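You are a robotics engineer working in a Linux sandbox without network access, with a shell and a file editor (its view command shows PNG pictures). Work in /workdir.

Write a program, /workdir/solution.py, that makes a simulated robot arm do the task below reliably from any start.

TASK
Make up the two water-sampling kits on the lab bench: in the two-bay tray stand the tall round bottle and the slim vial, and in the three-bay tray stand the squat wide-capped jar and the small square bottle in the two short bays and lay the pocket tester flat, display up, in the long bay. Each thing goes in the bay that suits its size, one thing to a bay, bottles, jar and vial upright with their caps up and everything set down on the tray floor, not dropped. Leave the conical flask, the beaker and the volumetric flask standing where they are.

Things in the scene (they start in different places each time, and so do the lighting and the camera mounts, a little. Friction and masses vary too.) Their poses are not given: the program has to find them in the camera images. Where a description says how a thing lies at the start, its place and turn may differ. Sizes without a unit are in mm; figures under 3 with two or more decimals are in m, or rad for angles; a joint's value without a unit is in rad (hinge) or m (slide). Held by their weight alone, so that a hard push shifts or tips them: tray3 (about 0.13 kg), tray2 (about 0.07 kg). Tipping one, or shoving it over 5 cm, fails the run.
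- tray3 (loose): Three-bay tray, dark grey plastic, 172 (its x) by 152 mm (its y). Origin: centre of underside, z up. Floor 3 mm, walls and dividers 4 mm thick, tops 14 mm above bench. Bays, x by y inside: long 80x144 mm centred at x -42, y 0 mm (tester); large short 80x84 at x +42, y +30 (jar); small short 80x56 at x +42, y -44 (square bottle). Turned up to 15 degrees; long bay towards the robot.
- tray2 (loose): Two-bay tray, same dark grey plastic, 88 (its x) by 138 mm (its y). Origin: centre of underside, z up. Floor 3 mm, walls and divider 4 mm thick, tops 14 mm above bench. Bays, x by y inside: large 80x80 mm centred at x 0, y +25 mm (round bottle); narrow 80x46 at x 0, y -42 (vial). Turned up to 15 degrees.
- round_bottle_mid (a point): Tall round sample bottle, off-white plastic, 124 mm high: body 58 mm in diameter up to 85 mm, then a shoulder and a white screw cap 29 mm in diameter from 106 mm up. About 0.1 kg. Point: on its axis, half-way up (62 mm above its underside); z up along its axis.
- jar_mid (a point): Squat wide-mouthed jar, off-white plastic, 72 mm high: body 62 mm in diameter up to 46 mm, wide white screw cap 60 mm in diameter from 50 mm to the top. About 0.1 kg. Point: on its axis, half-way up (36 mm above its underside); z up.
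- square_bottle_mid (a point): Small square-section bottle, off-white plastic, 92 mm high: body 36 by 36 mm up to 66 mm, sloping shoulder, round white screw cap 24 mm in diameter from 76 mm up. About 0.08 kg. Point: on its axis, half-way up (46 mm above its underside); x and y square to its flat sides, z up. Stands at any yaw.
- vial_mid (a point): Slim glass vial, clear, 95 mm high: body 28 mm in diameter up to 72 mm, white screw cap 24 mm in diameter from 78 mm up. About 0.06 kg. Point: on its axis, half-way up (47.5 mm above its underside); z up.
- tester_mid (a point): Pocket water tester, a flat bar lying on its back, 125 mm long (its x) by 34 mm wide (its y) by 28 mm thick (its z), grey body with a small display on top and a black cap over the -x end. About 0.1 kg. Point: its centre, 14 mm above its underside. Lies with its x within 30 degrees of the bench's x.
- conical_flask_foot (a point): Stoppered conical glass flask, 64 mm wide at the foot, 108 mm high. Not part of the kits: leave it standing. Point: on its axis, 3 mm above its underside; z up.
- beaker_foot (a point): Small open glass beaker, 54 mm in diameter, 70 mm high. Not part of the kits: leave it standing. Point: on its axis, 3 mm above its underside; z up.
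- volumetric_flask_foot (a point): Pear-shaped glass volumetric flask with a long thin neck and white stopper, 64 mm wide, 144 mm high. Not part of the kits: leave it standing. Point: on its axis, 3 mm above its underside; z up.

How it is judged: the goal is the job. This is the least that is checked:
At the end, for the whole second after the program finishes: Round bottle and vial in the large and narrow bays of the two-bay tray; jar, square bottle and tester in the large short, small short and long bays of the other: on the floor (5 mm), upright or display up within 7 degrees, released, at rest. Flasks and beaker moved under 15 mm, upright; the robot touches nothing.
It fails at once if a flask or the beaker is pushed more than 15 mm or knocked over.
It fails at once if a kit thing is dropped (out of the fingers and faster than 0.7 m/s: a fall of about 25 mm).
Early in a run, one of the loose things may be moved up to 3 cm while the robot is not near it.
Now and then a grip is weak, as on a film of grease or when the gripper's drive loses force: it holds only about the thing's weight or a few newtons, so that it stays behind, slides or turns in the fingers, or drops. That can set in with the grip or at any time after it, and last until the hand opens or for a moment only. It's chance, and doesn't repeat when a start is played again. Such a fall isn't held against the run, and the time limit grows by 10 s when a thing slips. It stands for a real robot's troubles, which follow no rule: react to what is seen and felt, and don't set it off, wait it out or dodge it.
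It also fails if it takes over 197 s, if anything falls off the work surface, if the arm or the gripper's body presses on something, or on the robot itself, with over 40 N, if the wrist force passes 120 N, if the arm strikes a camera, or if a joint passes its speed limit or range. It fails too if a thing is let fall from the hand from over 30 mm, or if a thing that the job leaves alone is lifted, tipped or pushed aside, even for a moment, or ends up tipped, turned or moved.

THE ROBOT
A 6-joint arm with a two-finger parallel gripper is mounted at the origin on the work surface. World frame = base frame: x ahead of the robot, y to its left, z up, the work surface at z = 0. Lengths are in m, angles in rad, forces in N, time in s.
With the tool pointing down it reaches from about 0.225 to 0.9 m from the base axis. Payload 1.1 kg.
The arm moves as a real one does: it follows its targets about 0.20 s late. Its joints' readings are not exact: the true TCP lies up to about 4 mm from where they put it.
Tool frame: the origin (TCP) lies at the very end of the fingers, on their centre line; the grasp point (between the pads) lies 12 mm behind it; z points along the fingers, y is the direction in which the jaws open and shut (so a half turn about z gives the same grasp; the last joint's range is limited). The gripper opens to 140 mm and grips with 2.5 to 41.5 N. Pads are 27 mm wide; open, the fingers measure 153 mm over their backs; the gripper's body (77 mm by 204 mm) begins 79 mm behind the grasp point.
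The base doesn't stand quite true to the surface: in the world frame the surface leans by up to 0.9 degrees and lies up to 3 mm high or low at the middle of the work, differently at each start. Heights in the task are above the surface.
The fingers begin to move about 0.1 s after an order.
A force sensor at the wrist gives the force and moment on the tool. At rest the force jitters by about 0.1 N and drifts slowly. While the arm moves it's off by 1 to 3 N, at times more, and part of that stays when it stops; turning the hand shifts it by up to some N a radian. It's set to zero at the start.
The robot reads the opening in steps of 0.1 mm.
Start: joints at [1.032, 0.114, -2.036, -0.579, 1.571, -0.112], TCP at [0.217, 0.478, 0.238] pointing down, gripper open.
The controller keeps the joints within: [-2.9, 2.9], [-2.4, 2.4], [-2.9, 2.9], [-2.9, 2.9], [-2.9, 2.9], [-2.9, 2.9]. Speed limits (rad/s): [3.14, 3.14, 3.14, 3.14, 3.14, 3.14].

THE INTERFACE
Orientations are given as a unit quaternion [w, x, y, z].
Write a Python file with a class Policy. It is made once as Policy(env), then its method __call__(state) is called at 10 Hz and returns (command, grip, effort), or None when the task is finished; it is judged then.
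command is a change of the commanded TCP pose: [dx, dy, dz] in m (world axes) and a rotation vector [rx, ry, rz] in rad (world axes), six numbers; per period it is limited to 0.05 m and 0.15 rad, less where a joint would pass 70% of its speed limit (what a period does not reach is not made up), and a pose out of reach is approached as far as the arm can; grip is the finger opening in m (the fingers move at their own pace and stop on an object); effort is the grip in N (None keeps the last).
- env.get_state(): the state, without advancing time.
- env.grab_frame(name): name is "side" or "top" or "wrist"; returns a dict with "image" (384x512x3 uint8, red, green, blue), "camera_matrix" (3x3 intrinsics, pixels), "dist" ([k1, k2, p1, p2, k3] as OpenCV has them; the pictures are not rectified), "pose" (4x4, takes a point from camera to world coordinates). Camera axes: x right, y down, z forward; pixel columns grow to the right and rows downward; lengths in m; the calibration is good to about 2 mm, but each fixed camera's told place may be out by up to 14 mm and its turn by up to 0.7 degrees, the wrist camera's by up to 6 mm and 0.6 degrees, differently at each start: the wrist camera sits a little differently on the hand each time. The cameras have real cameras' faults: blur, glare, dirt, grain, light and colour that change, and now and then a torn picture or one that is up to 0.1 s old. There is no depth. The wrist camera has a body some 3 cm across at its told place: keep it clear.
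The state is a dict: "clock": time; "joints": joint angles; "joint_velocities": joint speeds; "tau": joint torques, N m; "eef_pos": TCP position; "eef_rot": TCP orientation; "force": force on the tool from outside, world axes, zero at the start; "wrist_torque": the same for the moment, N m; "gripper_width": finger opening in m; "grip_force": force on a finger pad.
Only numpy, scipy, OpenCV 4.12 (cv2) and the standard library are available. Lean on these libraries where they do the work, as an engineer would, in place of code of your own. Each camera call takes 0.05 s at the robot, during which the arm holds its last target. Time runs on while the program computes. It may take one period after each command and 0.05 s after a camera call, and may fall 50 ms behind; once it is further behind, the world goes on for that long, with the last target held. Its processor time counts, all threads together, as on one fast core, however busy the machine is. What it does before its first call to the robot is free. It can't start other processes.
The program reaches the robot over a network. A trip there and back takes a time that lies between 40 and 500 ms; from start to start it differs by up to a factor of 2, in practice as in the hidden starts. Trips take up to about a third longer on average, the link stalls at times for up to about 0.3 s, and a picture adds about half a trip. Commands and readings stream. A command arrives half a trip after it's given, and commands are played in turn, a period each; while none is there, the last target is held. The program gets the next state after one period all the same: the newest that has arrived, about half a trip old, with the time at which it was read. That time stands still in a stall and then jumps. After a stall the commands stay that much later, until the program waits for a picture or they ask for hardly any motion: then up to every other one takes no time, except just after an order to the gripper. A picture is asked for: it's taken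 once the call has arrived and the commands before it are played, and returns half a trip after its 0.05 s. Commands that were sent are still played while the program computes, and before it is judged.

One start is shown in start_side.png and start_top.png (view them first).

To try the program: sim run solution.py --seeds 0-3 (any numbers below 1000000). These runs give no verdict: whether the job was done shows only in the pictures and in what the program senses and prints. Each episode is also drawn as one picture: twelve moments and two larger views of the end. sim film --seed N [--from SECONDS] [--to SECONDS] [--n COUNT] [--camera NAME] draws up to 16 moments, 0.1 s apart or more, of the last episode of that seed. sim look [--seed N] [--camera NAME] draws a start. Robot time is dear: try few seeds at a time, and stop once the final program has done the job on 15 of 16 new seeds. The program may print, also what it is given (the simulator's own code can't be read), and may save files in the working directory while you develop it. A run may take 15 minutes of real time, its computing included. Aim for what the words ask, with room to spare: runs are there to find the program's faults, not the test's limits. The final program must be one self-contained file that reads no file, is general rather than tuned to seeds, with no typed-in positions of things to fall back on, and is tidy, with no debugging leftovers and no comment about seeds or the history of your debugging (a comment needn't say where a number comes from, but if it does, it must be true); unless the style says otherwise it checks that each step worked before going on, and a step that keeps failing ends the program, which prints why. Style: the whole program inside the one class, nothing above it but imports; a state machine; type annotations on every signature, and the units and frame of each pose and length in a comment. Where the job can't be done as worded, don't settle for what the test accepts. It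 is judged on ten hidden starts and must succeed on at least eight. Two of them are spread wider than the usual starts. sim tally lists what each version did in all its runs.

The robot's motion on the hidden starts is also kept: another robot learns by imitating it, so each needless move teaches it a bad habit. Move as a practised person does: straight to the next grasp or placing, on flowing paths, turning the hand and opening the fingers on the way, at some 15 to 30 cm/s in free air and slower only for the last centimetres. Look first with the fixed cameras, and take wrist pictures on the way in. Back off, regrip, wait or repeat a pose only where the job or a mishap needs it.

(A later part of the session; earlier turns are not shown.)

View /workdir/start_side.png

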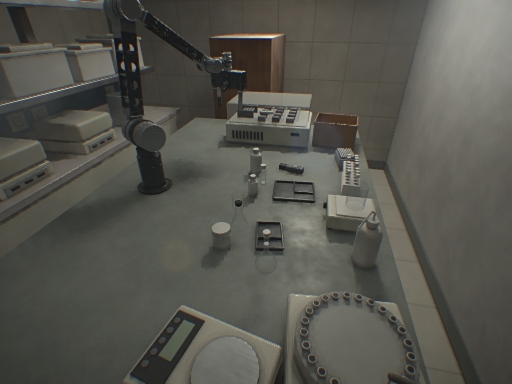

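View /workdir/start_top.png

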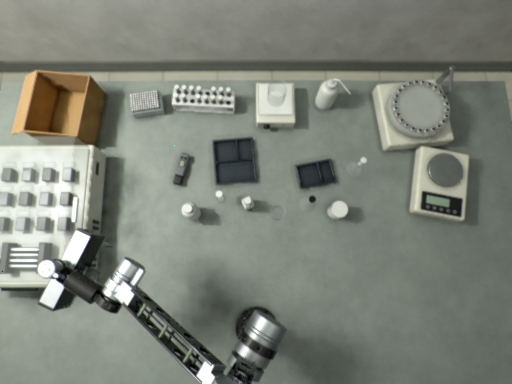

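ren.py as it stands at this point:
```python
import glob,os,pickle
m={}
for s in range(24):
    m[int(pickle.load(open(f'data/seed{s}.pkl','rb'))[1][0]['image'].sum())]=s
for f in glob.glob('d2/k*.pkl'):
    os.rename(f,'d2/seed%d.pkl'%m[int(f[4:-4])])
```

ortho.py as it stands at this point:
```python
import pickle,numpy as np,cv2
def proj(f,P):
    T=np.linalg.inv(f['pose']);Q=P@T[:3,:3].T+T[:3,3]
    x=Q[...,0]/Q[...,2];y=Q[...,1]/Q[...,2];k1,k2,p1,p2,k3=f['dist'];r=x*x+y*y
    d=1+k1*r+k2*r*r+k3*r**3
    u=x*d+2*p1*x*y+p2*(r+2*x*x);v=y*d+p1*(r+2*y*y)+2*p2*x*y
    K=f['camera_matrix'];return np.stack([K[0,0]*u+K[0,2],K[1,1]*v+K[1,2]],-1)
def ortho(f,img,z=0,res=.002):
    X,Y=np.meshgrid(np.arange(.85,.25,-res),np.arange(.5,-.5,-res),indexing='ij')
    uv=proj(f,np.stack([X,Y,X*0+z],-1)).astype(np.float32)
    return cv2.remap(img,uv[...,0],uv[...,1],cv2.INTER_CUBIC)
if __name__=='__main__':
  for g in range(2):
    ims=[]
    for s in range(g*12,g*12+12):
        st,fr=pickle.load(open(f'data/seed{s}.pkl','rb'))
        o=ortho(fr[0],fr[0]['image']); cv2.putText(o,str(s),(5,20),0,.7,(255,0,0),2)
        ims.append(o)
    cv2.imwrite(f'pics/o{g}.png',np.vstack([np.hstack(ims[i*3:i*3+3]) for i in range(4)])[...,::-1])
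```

```bash
cd /workdir; cat > solution.py <<'E'
from dataclasses import dataclass, field
from itertools import permutations
from typing import Any, Callable, Generator, Optional

import cv2
import numpy as np
from scipy.ndimage import maximum_filter
from scipy.optimize import Bounds, LinearConstraint, milp
from scipy.spatial.transform import Rotation


class Policy:
    """Makes up the two water-sampling kits.

    Things are found by matching their outlines to picture edges: first in the fixed cameras, then
    in a wrist picture on the way in to each grasp and each bay. One Kalman filter holds their
    places, the lean of the bench and the errors of the camera mounts.

    Lengths are in m, angles in rad and forces in N, unless a comment says mm or px.
      pose:  4x4 matrix that takes a point from a thing's, camera's or the tool's frame to the world.
             A thing's frame has its origin in the middle of its underside, z up.
      place: (x, y, yaw) of a thing on the bench, world frame.
      hand:  (x, y, z, yaw, pitch) of the TCP, world frame. At yaw 0 and pitch 0 the fingers point
             down and tool x is world x; pitch is about the jaw axis, which always stays level.

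    Each state is a generator that yields one command a period and returns the next state's name.
    """

    Command = tuple[np.ndarray, float, float]
    Step = Generator[Command, None, Any]

    PERIOD = 0.1  # s
    TRAVEL_SPEED, LIFT_SPEED, CREEP_SPEED = 0.28, 0.2, 0.012  # m/s
    TURN_SPEED = 1.1  # rad/s
    EFFORT = 18.0  # N
    TOUCH_FORCE = 2.5  # N
    JAW_PLAY = 0.02  # opening beyond a thing's width
    LOOK_HEIGHT = 0.165  # TCP above the bench for a picture before a grasp; clears every thing
    FLOOR = 0.003  # tray floor above the bench
    AREA = np.array([[0.23, -0.54], [0.74, 0.54]])  # corners of the searched area, world x, y
    FREE_X, FREE_Y = 0.79, 0.55  # the hand keeps within these world x and |y| where it can
    MAX_TRIES = 4

    # Layout of the filter's state. Bench: height at the middle of AREA, slopes along world x and y.
    # Mounts: shift and rotation vector in the camera's own frame. The things' places follow.
    BENCH = slice(0, 3)
    MOUNTS = {"wrist": slice(3, 9), "top": slice(9, 15), "side": slice(15, 21)}

    @dataclass
    class Part:
        """A convex piece of a thing; later parts of a thing hide earlier ones."""

        vertices: np.ndarray  # (n, 3), thing frame
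        bright: float  # weight of its outline where the part is brighter than what is around it
        dark: float  # the same where it is darker
        opaque: bool = True

    @dataclass(eq=False)
    class Thing:
        name: str
        parts: list
        prisms: np.ndarray  # rows of (half x, half y, corner radius, top), thing frame
        yaws: np.ndarray  # yaws to try when its turn is unknown
        threshold: float  # least match quality in a wrist picture
        tray: str = ""
        bay: tuple = ()  # (x, y, yaw) of its bay, tray frame
        turns: int = 1  # equivalent grasps in a full turn about its z
        grasps: tuple = ()  # rows of (x, z, pitch, width, cost): TCP in the thing frame
        slot: slice = field(default_factory=lambda: slice(0))
        known: bool = False  # its place in the filter means something
        seen: bool = False  # confirmed by the wrist camera
        packed: bool = False
        tries: int = 0

    @dataclass
    class View:
        """An undistorted picture, as edge fields."""

        camera: str
        matrix: np.ndarray  # intrinsics, px
        told: np.ndarray  # camera pose as told
        pose: np.ndarray  # camera pose with the mount's error taken out
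        gradient: np.ndarray  # grey levels per px
        fine: np.ndarray  # gradient, scaled to unit length at clear edges
        coarse: np.ndarray  # the same, blurred for a wide search
        mask: np.ndarray  # 1 where the robot does not hide the scene

    @dataclass
    class Plan:
        grip: np.ndarray  # pose of the thing in the tool frame
        width: float  # of the thing between the pads
        pick: np.ndarray  # hand
        put: np.ndarray  # hand
        clearance: float  # least distance of the hand from other things

    def __init__(self, env: Any) -> None:
        cv2.setNumThreads(1)
        self.env = env
        self.things = {thing.name: thing for thing in self._catalogue()}
        self.kit = [thing for thing in self.things.values() if thing.tray]
        for i, thing in enumerate(self.things.values()):
            thing.slot = slice(21 + 3 * i, 24 + 3 * i)
        spread = [0.002, 0.008, 0.008] + [0.003] * 3 + [0.004] * 3 + ([0.008] * 3 + [0.007] * 3) * 2
        spread += [0.05, 0.05, 0.3] * len(self.things)
        self.mean = np.zeros(len(spread))
        self.cov = np.diag(np.square(spread))
        self.state: dict = {}
        self.hand = np.zeros(5)  # as last commanded
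        self.opening = 0.14
        self.target: Optional[Policy.Thing] = None
        self.plan: Optional[Policy.Plan] = None
        self.holding = False
        self.machine = self._run()

    def __call__(self, state: dict) -> Optional[Command]:
        self.state = state
        return next(self.machine, None)

    # ---------------------------------------------------------------- states

    def _run(self) -> Step:
        states = {
            "survey": self._survey, "choose": self._choose, "search": self._search,
            "approach": self._approach, "grasp": self._grasp, "carry": self._carry,
            "set_down": self._set_down, "release": self._release, "recover": self._recover,
            "finish": self._finish,
        }
        name = "survey"
        while name in states:
            name = yield from states[name]()

    def _survey(self) -> Step:
        """Find the things with the fixed cameras, and the wrist camera's mount from the fingers."""
        self.hand = self._measured_hand()
        self._calibrate_wrist(self._view("wrist"))
        self._find_from_afar(self._view("top", 2), self._view("side", 2))
        yield self._command(self.hand)
        return "choose"

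    def _choose(self) -> Step:
        yield from ()
        left = [thing for thing in self.kit if not thing.packed]
        if not left:
            return "finish"
        ready = [thing for thing in left if thing.known and self.things[thing.tray].known]
        self.target = self._best_first(ready) if ready else left[0]
        return "approach" if ready else "search"

    def _search(self) -> Step:
        yield from ()
        return self._give_up("search")

    def _approach(self) -> Step:
        """Fly to above the target and see where it really is."""
        thing = self.target
        self.plan = self._plan(thing)
        above = self.plan.pick.copy()
        above[2] = self._bench(above) + self.LOOK_HEIGHT
        yield from self._travel(above, 0.03, opening=self.plan.width + self.JAW_PLAY)
        found = yield from self._look()
        if thing not in found:
            thing.known = thing.seen = False
            return "choose"
        self.plan = self._plan(thing)
        return "grasp"

    def _grasp(self) -> Step:
        thing, plan = self.target, self.plan
        thing.tries += 1
        if thing.tries > self.MAX_TRIES:
            return self._give_up(f"the {thing.name} is still not packed after {self.MAX_TRIES} tries")
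        self.opening = plan.width + self.JAW_PLAY
        yield from self._travel(plan.pick, 0.003)
        yield from self._hold(1)
        self.opening = 0.0
        yield from self._wait(lambda: self.state["grip_force"] > 0.5 * self.EFFORT, 1.5)
        if abs(self.state["gripper_width"] - plan.width) > 0.005:
            return "recover"
        self.holding = True
        return "carry"

    def _carry(self) -> Step:
        """Carry the thing to above its bay and see where the tray really is."""
        above = self.plan.put.copy()
        above[2] += 0.045
        yield from self._travel(above, 0.03, stay_high=True)
        if abs(self.state["gripper_width"] - self.plan.width) > 0.005:
            return "recover"
        yield from self._look()
        self.plan.put = self._best_put()
        return "set_down"

    def _set_down(self) -> Step:
        put = self.plan.put
        yield from self._travel(put + [0, 0, 0.004, 0, 0], 0.003)
        forces = []
        while self.hand[2] > put[2] - 0.012:
            forces.append(self.state["force"][2])
            if forces[-1] - np.median(forces) > self.TOUCH_FORCE:
                break
            yield self._command(self.hand - [0, 0, self.CREEP_SPEED * self.PERIOD, 0, 0])
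        yield self._command(np.r_[self.hand[:2], self.state["eef_pos"][2], self.hand[3:]])
        return "release"

    def _release(self) -> Step:
        thing = self.target
        self.opening = self.plan.width + 0.8 * self.JAW_PLAY
        yield from self._hold(2)
        pose = self._tool_pose(self._measured_hand()) @ self.plan.grip
        self._reset(thing, np.r_[pose[:2, 3], np.arctan2(pose[1, 0], pose[0, 0])], 0.003)
        self.holding, thing.packed = False, True
        yield from self._look()
        return "choose"

    def _recover(self) -> Step:
        yield from self._hold(10)
        return self._give_up("recover")

    def _finish(self) -> Step:
        above = self.hand.copy()
        above[2] = self._bench(above) + self.LOOK_HEIGHT
        yield from self._travel(above, 0.0)
        yield from self._look()
        print("Both kits are made up.")
        return "done"

    def _give_up(self, reason: str) -> str:
        print(f"Stopped: {reason}.")
        return "failed"

    # ---------------------------------------------------------------- the things

    @classmethod
    def _catalogue(cls) -> list[Thing]:
        """Shapes, bays and grasps. Parts are given in mm, in the thing's frame."""

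        def lathe(*rings: tuple, at: tuple = (0, 0)) -> np.ndarray:  # rings of (radius, height)
            angle = np.linspace(0, 2 * np.pi, 24, endpoint=False)
            return 1e-3 * np.array([[at[0] + r * np.cos(a), at[1] + r * np.sin(a), z]
                                    for r, z in rings for a in angle])

        def prisms(*rows: tuple) -> np.ndarray:
            return 1e-3 * np.array(rows, float)

        part, box = cls.Part, cls._box
        tray_yaws, no_yaw = np.radians(np.arange(-24, 25, 6)), np.zeros(1)
        tester_grasps = tuple(
            (x, z, pitch, 0.034, 3 * (z - 0.008) + 2 * abs(x) + 0.25 * abs(pitch))
            for x, z, pitch in [(0, 0.008, 0), (0, 0.015, 0), (0.02, 0.012, 0), (-0.014, 0.012, 0),
                                (0, 0.012, 0.3), (0, 0.012, -0.3), (0.02, 0.012, 0.5),
                                (0.02, 0.012, -0.5), (-0.014, 0.012, 0.5), (-0.014, 0.012, -0.5)])
        return [
            cls.Thing("three-bay tray",
                      [part(box((-90, 90), (-80, 80), (12, 14)), 0, 1),
                       part(box((-82, -2), (-72, 72), (14,)), 0.3, 0.6),
                       part(box((2, 82), (-12, 72), (14,)), 0.3, 0.6),
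                       part(box((2, 82), (-72, -16), (14,)), 0.3, 0.6)],
                      prisms((90, 80, 0, 14)), tray_yaws, 0.4),
            cls.Thing("two-bay tray",
                      [part(box((-48, 48), (-73, 73), (12, 14)), 0, 1),
                       part(box((-40, 40), (-15, 65), (14,)), 0.3, 0.6),
                       part(box((-40, 40), (-65, -19), (14,)), 0.3, 0.6)],
                      prisms((48, 73, 0, 14)), tray_yaws, 0.4),
            cls.Thing("tester",
                      [part(box((-28, 61), (-16.5, 16.5), (2, 26)), 0.3, 0.6),
                       part(box((-62.5, -27.5), (-16, 16), (2, 26)), 0, 1),
                       part(box((8, 32), (-9, 9), (28,)), 1.5, 0),
                       part(lathe((5, 28), at=(43.6, 7)), 0, 0.7),
                       part(lathe((5, 28), at=(43.6, -7)), 0, 0.7)],
                      prisms((62.5, 17, 0, 28)), np.radians(np.arange(0, 360, 12)), 0.45,
                      "three-bay tray", (-0.042, 0, np.pi / 2), 2, tester_grasps),
            cls.Thing("round bottle",
                      [part(lathe((28, 0), (29, 3), (29, 85), (25, 94), (14, 103)), 1, 0.6),
                       part(lathe((14.5, 106), (14.5, 124)), 0.5, 0.3),
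                       part(lathe((14.5, 124)), 1, 0.3)],
                      prisms((0, 0, 29, 98), (0, 0, 15, 124)), no_yaw, 0.45,
                      "two-bay tray", (0, 0.025, 0), 24,
                      ((0, 0.055, 0, 0.058, 0), (0, 0.106, 0, 0.029, 0.15))),
            cls.Thing("jar",
                      [part(lathe((30, 0), (31, 3), (31, 46), (30, 72)), 1, 0.6),
                       part(lathe((30, 72)), 1, 0.2)],
                      prisms((0, 0, 31, 72)), no_yaw, 0.55,
                      "three-bay tray", (0.042, 0.03, 0), 24,
                      ((0, 0.026, 0, 0.062, 0), (0, 0.052, 0, 0.06, 0.08))),
            cls.Thing("square bottle",
                      [part(box((-18, 18), (-18, 18), (0, 66)), 1, 0.6),
                       part(lathe((12, 76), (12, 92)), 0.5, 0.3),
                       part(lathe((12, 92)), 1, 0.3)],
                      prisms((18, 18, 0, 72), (0, 0, 12, 92)), np.radians(np.arange(0, 90, 22.5)), 0.45,
                      "three-bay tray", (0.042, -0.044, 0), 4,
                      ((0, 0.035, 0, 0.036, 0), (0, 0.05, 0, 0.036, 0.04), (0, 0.076, 0, 0.024, 0.2))),
            cls.Thing("vial",
                      [part(lathe((14, 0), (14, 72)), 0.3, 0.3, False),
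                       part(lathe((12, 5)), 1, 0),
                       part(lathe((12, 78), (12, 95)), 0.5, 0.3),
                       part(lathe((12, 95)), 1, 0.2)],
                      prisms((0, 0, 14, 95)), no_yaw, 0.45,
                      "two-bay tray", (0, -0.042, 0), 24,
                      ((0, 0.042, 0, 0.028, 0), (0, 0.058, 0, 0.028, 0.05), (0, 0.077, 0, 0.024, 0.15))),
            cls.Thing("conical flask",
                      [part(lathe((30, 0), (32, 5), (13, 75)), 0.3, 0.3, False),
                       part(lathe((11, 96), (12, 108)), 0, 2)],
                      prisms((0, 0, 32, 25), (0, 0, 26, 55), (0, 0, 16, 108)), no_yaw, 0.5),
            cls.Thing("volumetric flask",
                      [part(lathe((20, 0), (29, 12), (32, 28), (28, 44), (10, 68)), 0.4, 0.4, False),
                       part(lathe((8, 102)), 0.5, 0),
                       part(lathe((10, 134), (11, 144)), 1.5, 0)],
                      prisms((0, 0, 32, 58), (0, 0, 13, 144)), no_yaw, 0.45),
            cls.Thing("beaker",
                      [part(lathe((26, 0), (27, 70)), 1, 1, False), part(lathe((27, 70)), 1, 1, False)],
                      prisms((0, 0, 29, 70)), no_yaw, 0.25),
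        ]

    @staticmethod
    def _box(xs: Any, ys: Any, zs: Any) -> np.ndarray:
        """Every combination of the given coordinates (mm), as points in m."""
        return 1e-3 * np.array([[x, y, z] for x in xs for y in ys for z in zs], float)

    def _bench(self, point: np.ndarray) -> np.ndarray:
        """World z of the bench under points given by their world x, y."""
        return self.mean[0] + (point[..., :2] - self.AREA.mean(0)) @ self.mean[1:3]

    def _pose(self, thing: Thing, place: Optional[np.ndarray] = None) -> np.ndarray:
        """Pose of a thing at a place, by default its estimated one."""
        place = self.mean[thing.slot] if place is None else place
        pose = self._turn(place[2])
        pose[:3, 3] = *place[:2], self._bench(place) + self.FLOOR * thing.packed
        return pose

    def _bay(self, thing: Thing) -> np.ndarray:
        """The place of a thing in the middle of its bay."""
        tray = self.mean[self.things[thing.tray].slot]
        return tray + self._turn(tray[2])[:3, :3] @ thing.bay

    def _reset(self, thing: Thing, place: np.ndarray, spread: float) -> None:
        """Start a thing's estimate afresh."""
        self.mean[thing.slot] = place
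        self.cov[thing.slot, :] = self.cov[:, thing.slot] = 0
        self.cov[thing.slot, thing.slot] = np.diag(np.square([spread, spread, 10 * spread]))
        thing.known = True

    # ---------------------------------------------------------------- geometry

    @staticmethod
    def _turn(yaw: float) -> np.ndarray:
        cos, sin = np.cos(yaw), np.sin(yaw)
        return np.array([[cos, -sin, 0, 0], [sin, cos, 0, 0], [0, 0, 1, 0], [0, 0, 0, 1]])

    @staticmethod
    def _apply(pose: np.ndarray, points: np.ndarray) -> np.ndarray:
        return points @ pose[:3, :3].T + pose[:3, 3]

    def _tool_pose(self, hand: np.ndarray) -> np.ndarray:
        cos, sin = np.cos(hand[4]), np.sin(hand[4])
        pose = self._turn(hand[3])
        pose[:3, :3] = pose[:3, :3] @ [[cos, 0, -sin], [0, -1, 0], [-sin, 0, -cos]]
        pose[:3, 3] = hand[:3]
        return pose

    @staticmethod
    def _hand_of(pose: np.ndarray) -> np.ndarray:
        """The hand at a tool pose, its yaw within half a turn of the bearing from the base."""
        bearing = np.arctan2(pose[1, 3], pose[0, 3])
        yaw = bearing + (np.arctan2(pose[0, 1], -pose[1, 1]) - bearing + np.pi) % (2 * np.pi) - np.pi
        return np.r_[pose[:3, 3], yaw, np.arctan2(-pose[2, 0], -pose[2, 2])]

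    def _measured_hand(self) -> np.ndarray:
        pose = np.eye(4)
        pose[:3, :3] = Rotation.from_quat(self.state["eef_rot"], scalar_first=True).as_matrix()
        pose[:3, 3] = self.state["eef_pos"]
        return self._hand_of(pose)

    def _hand_points(self, opening: float) -> np.ndarray:
        """Points over the fingers, the gripper's body and the wrist camera, tool frame."""
        jaw = 500 * opening  # mm
        fingers = [self._box((-13.5, 0, 13.5), (-y, y), (z,)) for y, z in
                   [(jaw, 0)] + [(jaw + 6.5 - 0.1 * z, z) for z in range(0, -81, -20)]]
        body = self._box(np.linspace(-38.5, 38.5, 6), np.linspace(-102, 102, 14), (-91,))
        flanks = self._box((-38.5, 38.5), np.linspace(-102, 102, 9), (-125, -160))
        camera = self._box((57, 77, 97), (-33, -13, 7), (-153,))
        return np.vstack(fingers + [body, flanks, camera])

    def _solids(self, thing: Thing, place: Optional[np.ndarray] = None) -> np.ndarray:
        """A thing as upright prisms: rows of (x, y, yaw, half x, half y, radius, top), world frame."""
        place = self.mean[thing.slot] if place is None else place
        solids = np.c_[np.tile(place, (len(thing.prisms), 1)), thing.prisms]
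        solids[:, 6] += self._bench(place) + self.FLOOR * thing.packed
        return solids

    @staticmethod
    def _beside(points: np.ndarray, solids: np.ndarray) -> np.ndarray:
        """Signed level distance of world points (..., 2 or 3) from each prism's footprint."""
        dx, dy = points[..., 0, None] - solids[:, 0], points[..., 1, None] - solids[:, 1]
        cos, sin = np.cos(solids[:, 2]), np.sin(solids[:, 2])
        u, v = np.abs(cos * dx + sin * dy) - solids[:, 3], np.abs(cos * dy - sin * dx) - solids[:, 4]
        outside = np.sqrt(np.maximum(u, 0) ** 2 + np.maximum(v, 0) ** 2)
        return outside + np.minimum(np.maximum(u, v), 0) - solids[:, 5]

    # ---------------------------------------------------------------- pictures

    def _view(self, camera: str, count: int = 1) -> View:
        """Take pictures, average them and turn them into edge fields."""
        frames = [self.env.grab_frame(camera) for _ in range(count)]
        self.state = self.env.get_state()
        matrix, told = frames[0]["camera_matrix"], frames[0]["pose"]
        grey = sum(cv2.cvtColor(f["image"], cv2.COLOR_RGB2GRAY).astype(np.float32) for f in frames) / count
        maps = cv2.initUndistortRectifyMap(matrix, frames[0]["dist"], None, matrix, grey.shape[::-1], cv2.CV_32FC1)
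        grey = cv2.remap(grey, *maps, cv2.INTER_CUBIC, borderMode=cv2.BORDER_REPLICATE)
        mask = np.zeros(grey.shape, np.uint8)
        mask[8:-8, 8:-8] = 1

        def edges(blur: float) -> tuple[np.ndarray, np.ndarray]:  # blur in px
            smooth = cv2.GaussianBlur(grey, (0, 0), blur)
            gradient = cv2.merge([cv2.Scharr(smooth, -1, 1, 0, scale=1 / 32), cv2.Scharr(smooth, -1, 0, 1, scale=1 / 32)])
            size = cv2.magnitude(gradient[..., 0], gradient[..., 1])
            unclipped = size[::4, ::4][smooth[::4, ::4] < 250]
            noise = max(float(np.median(unclipped)), 0.25) if unclipped.size else 1.0
            return gradient, gradient / np.sqrt(size * size + 9 * noise * noise)[..., None]

        gradient, fine = edges(0.8)
        coarse = edges(2.2)[1] if camera == "wrist" else fine
        view = self.View(camera, matrix, told, told, gradient, fine, coarse, mask)
        self._aim(view)
        return view

    def _aim(self, view: View) -> None:
        """Correct a view's pose by the estimated error of its camera's mount."""
        error, fix = self.mean[self.MOUNTS[view.camera]], np.eye(4)
        fix[:3, :3], fix[:3, 3] = Rotation.from_rotvec(error[3:]).as_matrix(), error[:3]
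        view.pose = view.told @ fix

    @staticmethod
    def _project(view: View, points: np.ndarray) -> np.ndarray:
        """World points to px."""
        rays = (points - view.pose[:3, 3]) @ view.pose[:3, :3] @ view.matrix.T
        return rays[..., :2] / np.maximum(rays[..., 2:], 0.01)

    def _hide(self, view: View, shapes: list[np.ndarray]) -> None:
        """Blank out what lies behind convex shapes, each given by its world points."""
        for shape in shapes:
            hull = cv2.convexHull(self._project(view, shape).round().astype(np.int32))
            cv2.fillConvexPoly(view.mask, hull, 0)
            cv2.polylines(view.mask, [hull], True, 0, 5)
        keep = view.mask[..., None].astype(np.float32)
        view.fine, view.coarse, view.gradient = view.fine * keep, view.coarse * keep, view.gradient * keep

    def _outline(self, view: View, parts: list[Part], pose: np.ndarray, count: int) -> np.ndarray:
        """About count points on the visible outlines of parts at a pose.

        Rows: world point (3), inward normal in the picture (2), bright and dark weight (px of outline).
        """
        hulls = []
        for part in reversed(parts):
            points = self._apply(pose, part.vertices)
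            pixels = self._project(view, points)
            order = cv2.convexHull(pixels.astype(np.float32), returnPoints=False)[:, 0]
            order = np.append(order, order[0])
            sides = np.diff(pixels[order], axis=0)
            hulls.append((part, points[order], pixels[order], sides, np.hypot(*sides.T) + 1e-9))
        spacing = max(sum(hull[4].sum() for hull in hulls) / count, 1.5)  # px
        rows, covers = [], []
        for part, points, pixels, sides, lengths in hulls:
            ends = np.cumsum(lengths)
            number = max(int(ends[-1] / spacing), 6)
            along = (np.arange(number) + 0.5) * ends[-1] / number
            side = np.searchsorted(ends, along)
            back = ((ends[side] - along) / lengths[side])[:, None]
            normals = sides[:, ::-1] * [-1, 1] / lengths[:, None]
            row = np.empty((number, 7))
            row[:, :3] = back * points[side] + (1 - back) * points[side + 1]
            row[:, 3:5] = normals[side]
            row[:, 5:] = part.bright * ends[-1] / number, part.dark * ends[-1] / number
            at, keep = pixels[side + 1] - back * sides[side], np.ones(number, bool)
            for cover_normals, offsets in covers:
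                keep &= (at @ cover_normals.T - offsets).min(1) < -0.5
            if part.opaque:
                covers.append((normals, (pixels[:-1] * normals).sum(1)))
            rows.append(row[keep])
        return np.vstack(rows)

    @staticmethod
    def _score(view: View, edges: np.ndarray, outline: np.ndarray, shifts: np.ndarray) -> np.ndarray:
        """How well an outline lies on edges (1 is perfect), for each world shift (n, 3) of it."""
        onto = view.pose[:3, :3] @ view.matrix.T
        rays = ((outline[:, :3] - view.pose[:3, 3]) @ onto).astype(np.float32)
        moves = (shifts @ onto).astype(np.float32)
        scale = 1 / np.maximum(moves[:, 2, None] + rays[:, 2], 0.01)
        found = cv2.remap(edges, (moves[:, 0, None] + rays[:, 0]) * scale,
                          (moves[:, 1, None] + rays[:, 1]) * scale, cv2.INTER_LINEAR)
        nx, ny, bright, dark = outline[:, 3:].T.astype(np.float32)
        across, along = found[..., 0] * nx + found[..., 1] * ny, found[..., 0] * ny - found[..., 1] * nx
        total = (across * across - along * along) @ (bright + dark) + (across * np.abs(across)) @ (bright - dark)
        return total / (2 * np.maximum(bright, dark).sum())

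    def _visible(self, view: View, outline: np.ndarray) -> float:
        """The share of an outline that is in the picture and not behind the robot."""
        pixels = self._project(view, outline[:, :3]).astype(np.float32)
        inside = cv2.remap(view.mask, pixels[None], None, cv2.INTER_NEAREST)[0]
        return float(np.average(inside, weights=outline[:, 5:].max(1)))

    # ---------------------------------------------------------------- finding things

    def _peaks(self, views: list[View], thing: Thing, corners: np.ndarray, yaws: np.ndarray,
               count: int) -> list[np.ndarray]:
        """The places that match a thing best on a 5 mm grid between two corners (world x, y)."""
        xs, ys = (np.arange(low, high, 0.005) for low, high in corners.T)
        grid = np.stack(np.meshgrid(xs, ys, indexing="ij"), -1)
        scores = np.zeros((len(yaws), len(xs), len(ys)))
        for view in views:
            # An outline keeps its shape over a patch that is small as seen from the camera.
            patch = 0.25 * view.pose[2, 3] * np.sqrt(0.1 / thing.prisms[:, 3].max())
            for i in np.array_split(np.arange(len(xs)), np.ceil(0.005 * len(xs) / patch)):
                for j in np.array_split(np.arange(len(ys)), np.ceil(0.005 * len(ys) / patch)):
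                    rows, columns = slice(i[0], i[-1] + 1), slice(j[0], j[-1] + 1)
                    spots = grid[rows, columns].reshape(-1, 2)
                    middle = spots.mean(0)
                    shifts = np.c_[spots - middle, self._bench(spots) - self._bench(middle)]
                    for k, yaw in enumerate(yaws):
                        outline = self._outline(view, thing.parts, self._pose(thing, np.r_[middle, yaw]), 56)
                        scores[k, rows, columns] += self._score(view, view.coarse, outline, shifts).reshape(len(i), -1)
        best = scores.max(0)
        tops = np.argwhere((best == maximum_filter(best, 7)) & (best > 0.05))
        tops = tops[np.argsort(-best[tuple(tops.T)])[:count]]
        return [np.r_[grid[i, j], yaws[scores[:, i, j].argmax()]] for i, j in tops]

    def _polish(self, view: View, thing: Thing, place: np.ndarray) -> tuple[float, np.ndarray]:
        """The best match within a grid step of a place: its quality and its place."""
        steps = np.linspace(-4.5, 4.5, 7)  # mm
        shifts = self._box(steps, steps, (0,))
        yaw_step = thing.yaws[1] - thing.yaws[0] if len(thing.yaws) > 1 else 0.0
        matches = []
        for turn in np.unique(yaw_step * np.linspace(-0.6, 0.6, 5)):
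            outline = self._outline(view, thing.parts, self._pose(thing, place + [0, 0, turn]), 120)
            scores = self._score(view, view.fine, outline, shifts)
            quality = scores.max() / max(self._visible(view, outline), 0.6)
            matches.append((quality, place + np.r_[shifts[scores.argmax(), :2], turn]))
        return max(matches, key=lambda match: match[0])

    def _assign(self, candidates: list[tuple[Thing, float, np.ndarray]]) -> dict[Thing, tuple[float, np.ndarray]]:
        """Of (thing, worth, place), the set worth most that has each thing once and no overlaps."""
        if not candidates:
            return {}
        solids = np.array([self._solids(thing, place)[0] for thing, _, place in candidates])
        inner = solids[:, 3:5].min(1)
        spine = (solids[:, 3:5] - inner[:, None])[:, None] * np.array([-1, 0, 1])[:, None]
        centres = np.array([s[:2] + p @ self._turn(s[2])[:2, :2].T for s, p in zip(solids, spine)])
        gaps = self._beside(centres, solids).min(1) - (inner + solids[:, 5])[:, None]
        names = np.array([thing.name for thing, _, _ in candidates])
        same = names[:, None] == names
        packed = np.array([[a.packed and a.tray == b.name for b, _, _ in candidates] for a, _, _ in candidates])
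        clash = (np.minimum(gaps, gaps.T) < -0.004) & ~same & ~packed & ~packed.T
        unit = np.eye(len(names))
        rules = np.vstack([np.unique(same, axis=0)] + [unit[i] + unit[j] for i, j in np.argwhere(np.triu(clash))])
        chosen = milp([-worth for _, worth, _ in candidates], constraints=LinearConstraint(rules, ub=1),
                      integrality=np.ones(len(names)), bounds=Bounds(0, 1)).x
        return {thing: (worth, place) for (thing, worth, place), x in zip(candidates, chosen) if x > 0.5}

    def _find_from_afar(self, top: View, side: View) -> None:
        """Find all things in the fixed cameras, which are first brought to agree on the trays."""
        trays = [self.things[name] for name in ("three-bay tray", "two-bay tray")]
        candidates = [(tray, *self._polish(top, tray, place)) for tray in trays
                      for place in self._peaks([top], tray, self.AREA + [[0.12, 0.12], [0, -0.12]], tray.yaws, 4)]
        found = self._assign(candidates)
        steps = np.arange(-60, 61, 3)  # mm
        shifts = self._box(steps, steps, (0,))
        if found:
            outlines = [self._outline(side, tray.parts, self._pose(tray, place), 120) for tray, (_, place) in found.items()]
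            shift = shifts[self._score(side, side.fine, np.vstack(outlines), shifts).argmax()]
            self.mean[self.MOUNTS["top"]][:3] = top.told[:3, :3].T @ shift / 2
            self.mean[self.MOUNTS["side"]][:3] = side.told[:3, :3].T @ -shift / 2
            self._aim(top)
            self._aim(side)
            candidates = [(tray, 3 * worth, place + shift / 2) for tray, (worth, place) in found.items()]
        for thing in self.things.values():
            if thing not in trays:
                flat = thing.prisms[0, 3] < 0.03
                for place in self._peaks([top] if flat else [top, side], thing, self.AREA, thing.yaws, 16):
                    (above, spot), (aside, other) = self._polish(top, thing, place), self._polish(side, thing, place)
                    candidates.append((thing, above + aside, spot if above > 0.25 else other))
        self.survey = self._assign(candidates)
        for thing, (worth, place) in self.survey.items():
            self._reset(thing, place, 0.015)

    def _look(self) -> Step:
        """Take a wrist picture as the arm comes to rest; returns the things found in it."""
        yield from self._wait(lambda: np.linalg.norm(self._measured_hand()[:3] - self.hand[:3]) < 0.012, 0.6)
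        return self._find_from_near(self._view("wrist"))

    def _find_from_near(self, view: View) -> list[Thing]:
        """Update the things from a wrist picture; returns those found in it."""
        tool = view.told @ np.linalg.inv(self.wrist_mount)
        jaw = 500 * self.state["gripper_width"]  # mm
        shapes = [self._box((-40, 36), (-102, 102), (-122,))]
        for sign in (-1, 1):
            shapes.append(np.vstack([self._box((-13.5, 13.5), (sign * jaw, sign * (jaw + thick)), (z,))
                                     for thick, z in ((6.5, 0), (16, -100))]))
            shapes.append(self._box((-20, 22), (sign * (jaw + 6), sign * (jaw + 45)), (-92, -120)))
        if self.holding:
            shapes += [self._apply(self.plan.grip, part.vertices) for part in self.target.parts]
        self._hide(view, [self._apply(tool, shape) for shape in shapes])

        rays = np.array([[u, v, 1] for u in (30, 480) for v in (20, 330)]) @ np.linalg.inv(view.matrix).T @ view.pose[:3, :3].T
        ground = view.pose[:2, 3] - rays[:, :2] * view.pose[2, 3] / np.minimum(rays[:, 2:], -0.5)
        in_sight = np.clip([ground.min(0), ground.max(0)], *self.AREA)
        candidates, self.trace = [], {}
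        for thing in self.things.values():
            if self.holding and thing is self.target:
                continue
            place, matches = self.mean[thing.slot], []
            expected = thing.known and self._visible(view, self._outline(view, thing.parts, self._pose(thing), 40)) > 0.3
            if expected:
                yaws = place[2] + (thing.yaws[1] - thing.yaws[0]) * np.arange(-2, 3) if len(thing.yaws) > 1 else thing.yaws
                near = self._peaks([view], thing, place[:2] + [[-0.05], [0.051]], yaws, 2)
                matches = [self._polish(view, thing, spot) for spot in near]
            flat = thing.prisms[0, 3] < 0.03
            missed = not any(quality > thing.threshold for quality, _ in matches)
            if not thing.seen and missed and (expected or not thing.known or not flat) and np.ptp(in_sight, axis=0).min() > 0.02:
                matches += [self._polish(view, thing, spot) for spot in self._peaks([view], thing, in_sight, thing.yaws, 5)]
            self.trace[thing.name] = matches
            candidates += [(thing, quality - 0.6 * thing.threshold, spot) for quality, spot in matches if quality > thing.threshold]
        found = self._assign(candidates)
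        self._drift()
        prior = self.mean.copy()
        for thing, (_, place) in found.items():
            slot = thing.slot
            spread = np.sqrt(np.diag(self.cov)[slot])
            if not thing.known or np.any(np.abs(place - prior[slot]) > 3 * spread + [0.002, 0.002, 0.03]):
                self._reset(thing, place, 0.02)
                prior[slot] = place
            self.mean[slot], thing.seen = place, True
        self._fit(view, prior, lambda: [(thing, self._outline(view, thing.parts, self._pose(thing), 160)) for thing in found])
        return list(found)

    def _drift(self) -> None:
        """Allow for the error of the joint readings, which differs from one picture to the next."""
        own = np.zeros(len(self.mean))
        own[0], own[21:] = 0.0007, [0.0007, 0.0007, 0.01] * len(self.things)
        self.cov += np.diag(own ** 2)
        for axis in (21, 22):
            self.cov[axis::3, axis::3] += 0.0015 ** 2

    def _calibrate_wrist(self, view: View) -> None:
        """Find the wrist camera's mount from the edges of the open fingers."""
        tool = self._tool_pose(self._measured_hand())
        tool[:3, :3] = Rotation.from_quat(self.state["eef_rot"], scalar_first=True).as_matrix()
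        self.wrist_mount = np.linalg.inv(tool) @ view.told
        jaw = 500 * self.state["gripper_width"]
        # Straight edges in mm, tool frame, each with the finger on its left in the picture.
        edges = np.array([
            [[10, jaw - 0.4, -4.1], [-10, jaw - 0.4, -4.1]], [[-12.3, jaw - 0.4, -6], [-12.3, jaw - 0.4, -38]],
            [[12.7, jaw + 8.6, -50], [12.7, jaw + 6.3, -5]],
            [[-10, -jaw - 0.4, -4.1], [10, -jaw - 0.4, -4.1]], [[-12.3, -jaw - 0.4, -38], [-12.3, -jaw - 0.4, -6]],
            [[12.7, -jaw - 6.3, -5], [12.7, -jaw - 8.6, -50]]])
        points = self._apply(tool, 1e-3 * np.linspace(edges[:, 0], edges[:, 1], 16))
        pixels = self._project(view, points)
        sides = pixels[-1] - pixels[0]
        normals = np.tile(sides[:, ::-1] * [1, -1] / np.hypot(*sides.T)[:, None], (16, 1))
        outline = np.c_[points.reshape(-1, 3), normals, np.tile([0.0, 6.0], (len(normals), 1))]
        strong = view.gradient / np.sqrt((view.gradient ** 2).sum(-1, keepdims=True) + 100)
        steps = np.arange(-9, 9.1, 0.75)  # mm
        shifts = self._box(steps, steps, steps[::2])
        prior = self.mean.copy()
        scores = self._score(view, strong, outline[::5], -shifts @ view.pose[:3, :3].T)
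        self.mean[self.MOUNTS["wrist"]][:3] = shifts[scores.argmax()]
        self._fit(view, prior, lambda: [(None, outline)])

    def _fit(self, view: View, prior: np.ndarray, outlines: Callable[[], list]) -> None:
        """Iterated Kalman update that pulls outlines (of a thing, or of the robot) onto edges."""
        known = np.linalg.inv(self.cov)
        for reach in (3.0, 2.0, 1.5):  # px
            self._aim(view)
            information, pull = known.copy(), known @ (prior - self.mean)
            for thing, outline in outlines():
                offsets, weights = self._edge_offsets(view, outline, reach)
                slopes = self._slopes(view, thing, outline)
                information += slopes.T @ (weights[:, None] * slopes)
                pull += slopes.T @ (weights * offsets)
            self.mean += np.linalg.solve(information, pull)
        self.cov = np.linalg.inv(information)
        self._aim(view)

    def _edge_offsets(self, view: View, outline: np.ndarray, reach: float) -> tuple[np.ndarray, np.ndarray]:
        """Offset (px, inward) from each outline point to its edge, and the weight (1/px^2) of that."""
        steps, normals = np.arange(-reach, reach + 0.1, 0.25), outline[:, None, 3:5]
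        pixels = (self._project(view, outline[:, :3])[:, None] + steps[:, None] * normals).astype(np.float32)
        across = (cv2.remap(view.gradient, pixels, None, cv2.INTER_CUBIC) * normals).sum(-1)
        best = np.maximum(across * outline[:, 5:6], -across * outline[:, 6:7]).argmax(1)
        clear = (cv2.remap(view.fine, pixels, None, cv2.INTER_LINEAR) * normals).sum(-1)[np.arange(len(best)), best]
        length = np.where(clear > 0, outline[:, 5], outline[:, 6]) * (0 < best) * (best < len(steps) - 1)
        return steps[best], 0.15 * length * clear ** 4 / (1 + (2 * steps[best] / reach) ** 2)

    def _slopes(self, view: View, thing: Optional[Thing], outline: np.ndarray) -> np.ndarray:
        """How each outline point moves along its normal (px) with each entry of the filter's state."""
        local = (outline[:, :3] - view.pose[:3, 3]) @ view.pose[:3, :3]
        normals = outline[:, 3:5] * np.diag(view.matrix)[:2]
        towards = np.c_[normals, -(normals * local[:, :2]).sum(1) / local[:, 2]] / local[:, 2:]
        slopes = np.zeros((len(outline), len(self.mean)))
        slopes[:, self.MOUNTS[view.camera]] = -np.c_[towards, np.cross(local, towards)]
        if thing is not None:
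            world, place = towards @ view.pose[:3, :3].T, self.mean[thing.slot]
            arm = outline[:, :2] - place[:2]
            slopes[:, thing.slot] = np.c_[world[:, :2], arm[:, 0] * world[:, 1] - arm[:, 1] * world[:, 0]]
            slopes[:, self.BENCH] = world[:, 2:] * np.r_[1, place[:2] - self.AREA.mean(0)]
        return slopes

    # ---------------------------------------------------------------- choosing grasps

    def _hands(self, thing: Thing, pose: np.ndarray, grip: np.ndarray) -> np.ndarray:
        """The hands that hold a thing at a pose with a grip, or with one alike by its symmetry."""
        tool = np.linalg.inv(grip)
        hands = np.array([self._hand_of(pose @ self._turn(2 * np.pi * k / thing.turns) @ tool) for k in range(thing.turns)])
        return hands[np.abs(hands[:, 3] - np.arctan2(hands[:, 1], hands[:, 0])) < 2.4]

    def _room(self, hands: np.ndarray, width: float, others: list[np.ndarray]) -> tuple[np.ndarray, np.ndarray]:
        """For each hand, its distance from each group of prisms and the cost of its own pose."""
        shape = self._hand_points(width + self.JAW_PLAY)
        points = np.array([self._apply(self._tool_pose(hand), shape) for hand in hands])
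        room = np.ones((len(hands), len(others)))
        for k, solids in enumerate(others):
            if np.linalg.norm(solids[0, :2] - hands[0, :2]) < 0.25:
                room[:, k] = np.maximum(self._beside(points, solids), points[..., 2:] - solids[:, 6]).min((1, 2))
        overhang = np.maximum(points[..., 0] - self.FREE_X, np.abs(points[..., 1]) - self.FREE_Y)
        overhang = (np.maximum(overhang, 0) * (points[..., 2] < 0.2)).max(1)
        return room, 3 * overhang + 0.012 * (hands[:, 3] - np.arctan2(hands[:, 1], hands[:, 0])) ** 2

    @staticmethod
    def _crowding(room: np.ndarray) -> np.ndarray:
        """Cost of hands by their distances from other things, in m of extra travel that it is worth."""
        least = room.min(-1, initial=1.0)
        return (np.maximum(0.02 - least, 0) / 0.02) ** 3

    def _options(self, thing: Thing, at_pick: list[np.ndarray], at_put: list[np.ndarray]) -> list[tuple]:
        """For each grasp: (grip, width, cost, and (hands, room, costs) at the pick and at the bay)."""
        bay = self._pose(thing, self._bay(thing))
        bay[2, 3] += self.FLOOR
        options = []
        for x, z, pitch, width, cost in thing.grasps:
            grip = np.linalg.inv(self._tool_pose(np.array([x, 0, z, 0, pitch])))
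            grips = [grip] if x == pitch == 0 else [grip, np.diag([-1, -1, 1, 1]) @ grip]
            for grip in grips:
                picks, puts = self._hands(thing, self._pose(thing), grip), self._hands(thing, bay, grip)
                if x != 0 or pitch != 0:
                    picks = self._hand_of(self._pose(thing) @ np.linalg.inv(grip))[None]
                    if abs(picks[0, 3] - np.arctan2(picks[0, 1], picks[0, 0])) > 2.4:
                        continue
                options.append((grip, width, cost, (picks, *self._room(picks, width, at_pick)),
                                (puts, *self._room(puts, width, at_put))))
        return options

    def _neighbours(self, thing: Thing) -> list[Thing]:
        return [other for other in self.things.values() if other.known and other is not thing]

    def _best_first(self, ready: list[Thing]) -> Thing:
        """The first thing of the order that needs least travel and leaves the hand most room."""
        tables = {}
        for thing in ready:
            others = self._neighbours(thing)
            movers = [other for other in ready if other is not thing]
            solids = [self._solids(other) for other in others] + [self._solids(m, self._bay(m)) for m in movers]
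            tables[thing] = others, movers, self._options(thing, solids, solids)
        costs: dict[tuple, float] = {}

        def cost(thing: Policy.Thing, done: frozenset) -> float:
            if (thing, done) not in costs:
                others, movers, options = tables[thing]
                there = np.array([other not in done for other in others] + [m in done for m in movers])
                not_tray = np.array([other.name != thing.tray for other in others + movers])
                costs[thing, done] = min(
                    own + (self._crowding(pick[1][:, there]) + pick[2]).min()
                    + (self._crowding(put[1][:, there & not_tray]) + put[2]).min()
                    for _, _, own, pick, put in options)
            return costs[thing, done]

        bays = {thing: self._bay(thing)[:2] for thing in ready}

        def total(order: tuple) -> float:
            starts = [self.hand[:2]] + [bays[thing] for thing in order]
            return sum(np.linalg.norm(self.mean[thing.slot][:2] - starts[i]) + cost(thing, frozenset(order[:i]))
                       for i, thing in enumerate(order))

        return min(permutations(ready), key=total)[0]

    def _plan(self, thing: Thing) -> Plan:
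        """The grasp and placing of a thing with most room and least turning."""
        others = self._neighbours(thing)
        best = (np.inf, None)
        for grip, width, own, (picks, pick_room, pick_cost), (puts, put_room, put_cost) in self._options(
                thing, [self._solids(o) for o in others], [self._solids(o) for o in others if o.name != thing.tray]):
            costs = (own + (self._crowding(pick_room) + pick_cost + 0.05 * np.abs(picks[:, 3] - self.hand[3]))[:, None]
                     + self._crowding(put_room) + put_cost + 0.04 * np.abs(puts[:, 3] - picks[:, 3, None]))
            i, j = np.unravel_index(costs.argmin(), costs.shape)
            if costs[i, j] < best[0]:
                best = costs[i, j], self.Plan(grip, width, picks[i], puts[j], min(pick_room[i].min(), put_room[j].min()))
        return best[1]

    def _best_put(self) -> np.ndarray:
        """The hand that sets the held thing down in the middle of its bay."""
        thing = self.target
        bay = self._pose(thing, self._bay(thing))
        bay[2, 3] += self.FLOOR
        puts = self._hands(thing, bay, self.plan.grip)
        room, cost = self._room(puts, self.plan.width, [self._solids(o) for o in self._neighbours(thing) if o.name != thing.tray])
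        return puts[(self._crowding(room) + cost + 0.1 * np.abs(puts[:, 3] - self.hand[3])).argmin()]

    # ---------------------------------------------------------------- motion

    def _command(self, hand: np.ndarray) -> Command:
        turn = self._tool_pose(hand)[:3, :3] @ self._tool_pose(self.hand)[:3, :3].T
        change = np.r_[hand[:3] - self.hand[:3], Rotation.from_matrix(turn).as_rotvec()]
        self.hand = hand.copy()
        return change, self.opening, self.EFFORT

    def _hold(self, periods: int) -> Step:
        for _ in range(periods):
            yield self._command(self.hand)

    def _wait(self, done: Callable[[], bool], limit: float) -> Step:
        """Hold still until something is so, for a limit in s at most; returns whether it is."""
        for _ in range(round(limit / self.PERIOD)):
            if done():
                break
            yield self._command(self.hand)
        return done()

    def _ramp(self, duration: float) -> np.ndarray:
        """Progress from 0 to 1, period by period, of a move that takes duration s at full speed."""
        periods = max(duration / self.PERIOD, 1e-6)
        ease = np.hanning(int(np.clip(2.5 * np.sqrt(periods), 1, 5)) + 2)[1:-1]
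        speed = np.convolve(np.clip(periods - np.arange(np.ceil(periods)), 0, 1), ease)
        return np.cumsum(speed) / speed.sum()

    def _skyline(self, hands: np.ndarray, margin: float) -> np.ndarray:
        """For each hand, the lowest world z at which it and its load pass over everything near."""
        shape = self._hand_points(self.state["gripper_width"])
        if self.holding:
            shape = np.vstack([shape, self._apply(self.plan.grip, self.target.parts[0].vertices)])
            ends = self._box(np.linspace(-62, 62, 7), (-17, 17), (0,))
            if self.target.name == "tester":
                shape = np.vstack([shape, self._apply(self.plan.grip, ends)])
        points = np.array([self._apply(self._tool_pose(hand), shape) for hand in hands])
        heights = np.full(len(hands), -1.0)
        for thing in self.things.values():
            if not thing.known or (self.holding and thing is self.target):
                continue
            solids = self._solids(thing)
            if np.linalg.norm(hands[:, :2] - solids[0, :2], axis=1).min() < 0.3:
                near = self._beside(points, solids) < margin + 0.025 * (not thing.seen)
                lift = np.where(near, solids[:, 6] + 0.018 - points[..., 2:], -1.0).max((1, 2))
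                heights = np.maximum(heights, hands[:, 2] + lift)
        return heights

    def _travel(self, goal: np.ndarray, margin: float, opening: Optional[float] = None,
                stay_high: bool = False) -> Step:
        """Move to a hand in one flowing path: rise, cross and sink overlap as far as things allow."""
        start, goal = self.hand.copy(), goal.copy()
        change = goal - start
        distance, turn = np.linalg.norm(change[:2]), np.linalg.norm(change[3:])
        sweep = distance + 0.05 * turn
        shares = np.linspace(0, 1, int(sweep / 0.015) + 2)
        skyline = self._skyline(start + shares[:, None] * change, margin)
        if stay_high:
            goal[2] = max(goal[2], skyline[-1])
        skyline = maximum_filter(skyline, 3) if sweep > 0.006 else np.full(len(shares), -1.0)
        apex = max(start[2], goal[2], skyline.max())
        rise, sink = (self._ramp((apex - z) / self.LIFT_SPEED) for z in (start[2], goal[2]))
        cross = self._ramp(max(distance / self.TRAVEL_SPEED, turn / self.TURN_SPEED))
        clock = np.arange(len(rise) + len(cross) + len(sink))

        def path(cross_at: int, sink_at: int) -> tuple[np.ndarray, bool]:
            up, over, down = (np.interp(clock - at, np.arange(len(ramp)), ramp, left=0)
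                              for ramp, at in ((rise, 0), (cross, cross_at), (sink, sink_at)))
            hands = start + over[:, None] * change
            hands[:, 2] = start[2] + up * (apex - start[2]) - down * (apex - goal[2])
            between = np.minimum(over, 1 - over) * sweep > 0.003
            clear = np.all(hands[between, 2] >= np.interp(over[between], shares, skyline) - 0.004)
            return hands[:max(len(rise), cross_at + len(cross), sink_at + len(sink))], clear

        leave = 2 if self.holding and rise.size > 3 else 0
        cross_at = next(at for at in range(leave, len(rise) + 1) if path(at, len(clock))[1])
        earliest = max(len(rise) - 2, cross_at + len(cross) - len(sink), 0)
        hands = next(hands for hands, clear in (path(cross_at, at) for at in range(earliest, len(clock))) if clear)
        for i, hand in enumerate(hands):
            if opening is not None and i >= min(cross_at + 4, len(hands) - 1):
                self.opening = opening
            yield self._command(hand)
E
cat > off.py <<'E'
import pickle,numpy as np,cv2,time,sys
from solution import Policy
np.set_printoptions(precision=3,suppress=True,linewidth=220)
COL=[(255,0,0),(255,128,0),(255,255,0),(0,255,0),(0,255,255),(0,0,255),(255,0,255),(0,128,0),(128,128,255),(255,128,128)]
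class Env:
    def __init__(s): s.q=[]
    def grab_frame(s,n): f=s.q.pop(0);assert f['name']==n;s.s=f.get('s',s.s);return f
    def get_state(s): return s.s
def draw(p,v,f,things,k=2,extra=()):
    im=cv2.undistort(f['image'],f['camera_matrix'],f['dist']).astype(float);lo,hi=np.percentile(im,[.5,99.5]);im=np.clip((im-lo)/(hi-lo)*255,0,255).astype(np.uint8)
    im[v.mask==0,2]//=2
    im=cv2.resize(im,None,fx=k,fy=k,interpolation=cv2.INTER_CUBIC)
    for c,t in zip(COL,p.things.values()):
        for T in ([p._pose(t)] if t in things else [])+[T for tt,T in extra if tt is t]:
            for u in p._project(v,p._outline(v,t.parts,T,300)[:,:3]):
                u=((u+.5)*k).astype(int)
                if 0<=u[0]<im.shape[1] and 0<=u[1]<im.shape[0]: im[u[1],u[0]]=c
    return im
def survey(s):
    st,fr=pickle.load(open(f'data/seed{s}.pkl','rb'));e=Env();e.s=st;p=Policy(e);p.state=st;p.hand=p._measured_hand()
    e.q=[fr[6],fr[0],fr[2],fr[1],fr[3]];t=time.time()
    p._calibrate_wrist(p._view('wrist'));top,side=p._view('top',2),p._view('side',2);p._find_from_afar(top,side)
    return p,e,top,side,fr,time.time()-t
def job(s):
    p,e,top,side,fr,t=survey(s)
    txt='%2d %.1fs '%(s,t)+' '.join('%s %.2f'%(k.name[:4],w) for k,(w,_) in p.survey.items())+str(p.mean[3:9]*[1e3,1e3,1e3,57,57,57])
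    kn=[t for t in p.things.values() if t.known]
    im=np.hstack([draw(p,top,fr[0],kn)[210:540,200:820],draw(p,side,fr[1],kn)[270:600,360:720]]);cv2.putText(im,str(s),(5,20),0,.7,(255,0,0),2)
    return txt,im
if __name__=='__main__':
    from multiprocessing import Pool
    r=Pool(4).map(job,range(24))
    for t,_ in r: print(t)
    for g in range(2): cv2.imwrite(f'pics/o{g}.png',np.vstack([np.hstack([r[g*12+i*2][1],r[g*12+i*2+1][1]]) for i in range(6)])[...,::-1])
E
export OMP_NUM_THREADS=1 OPENBLAS_NUM_THREADS=1; python3 off.py
```

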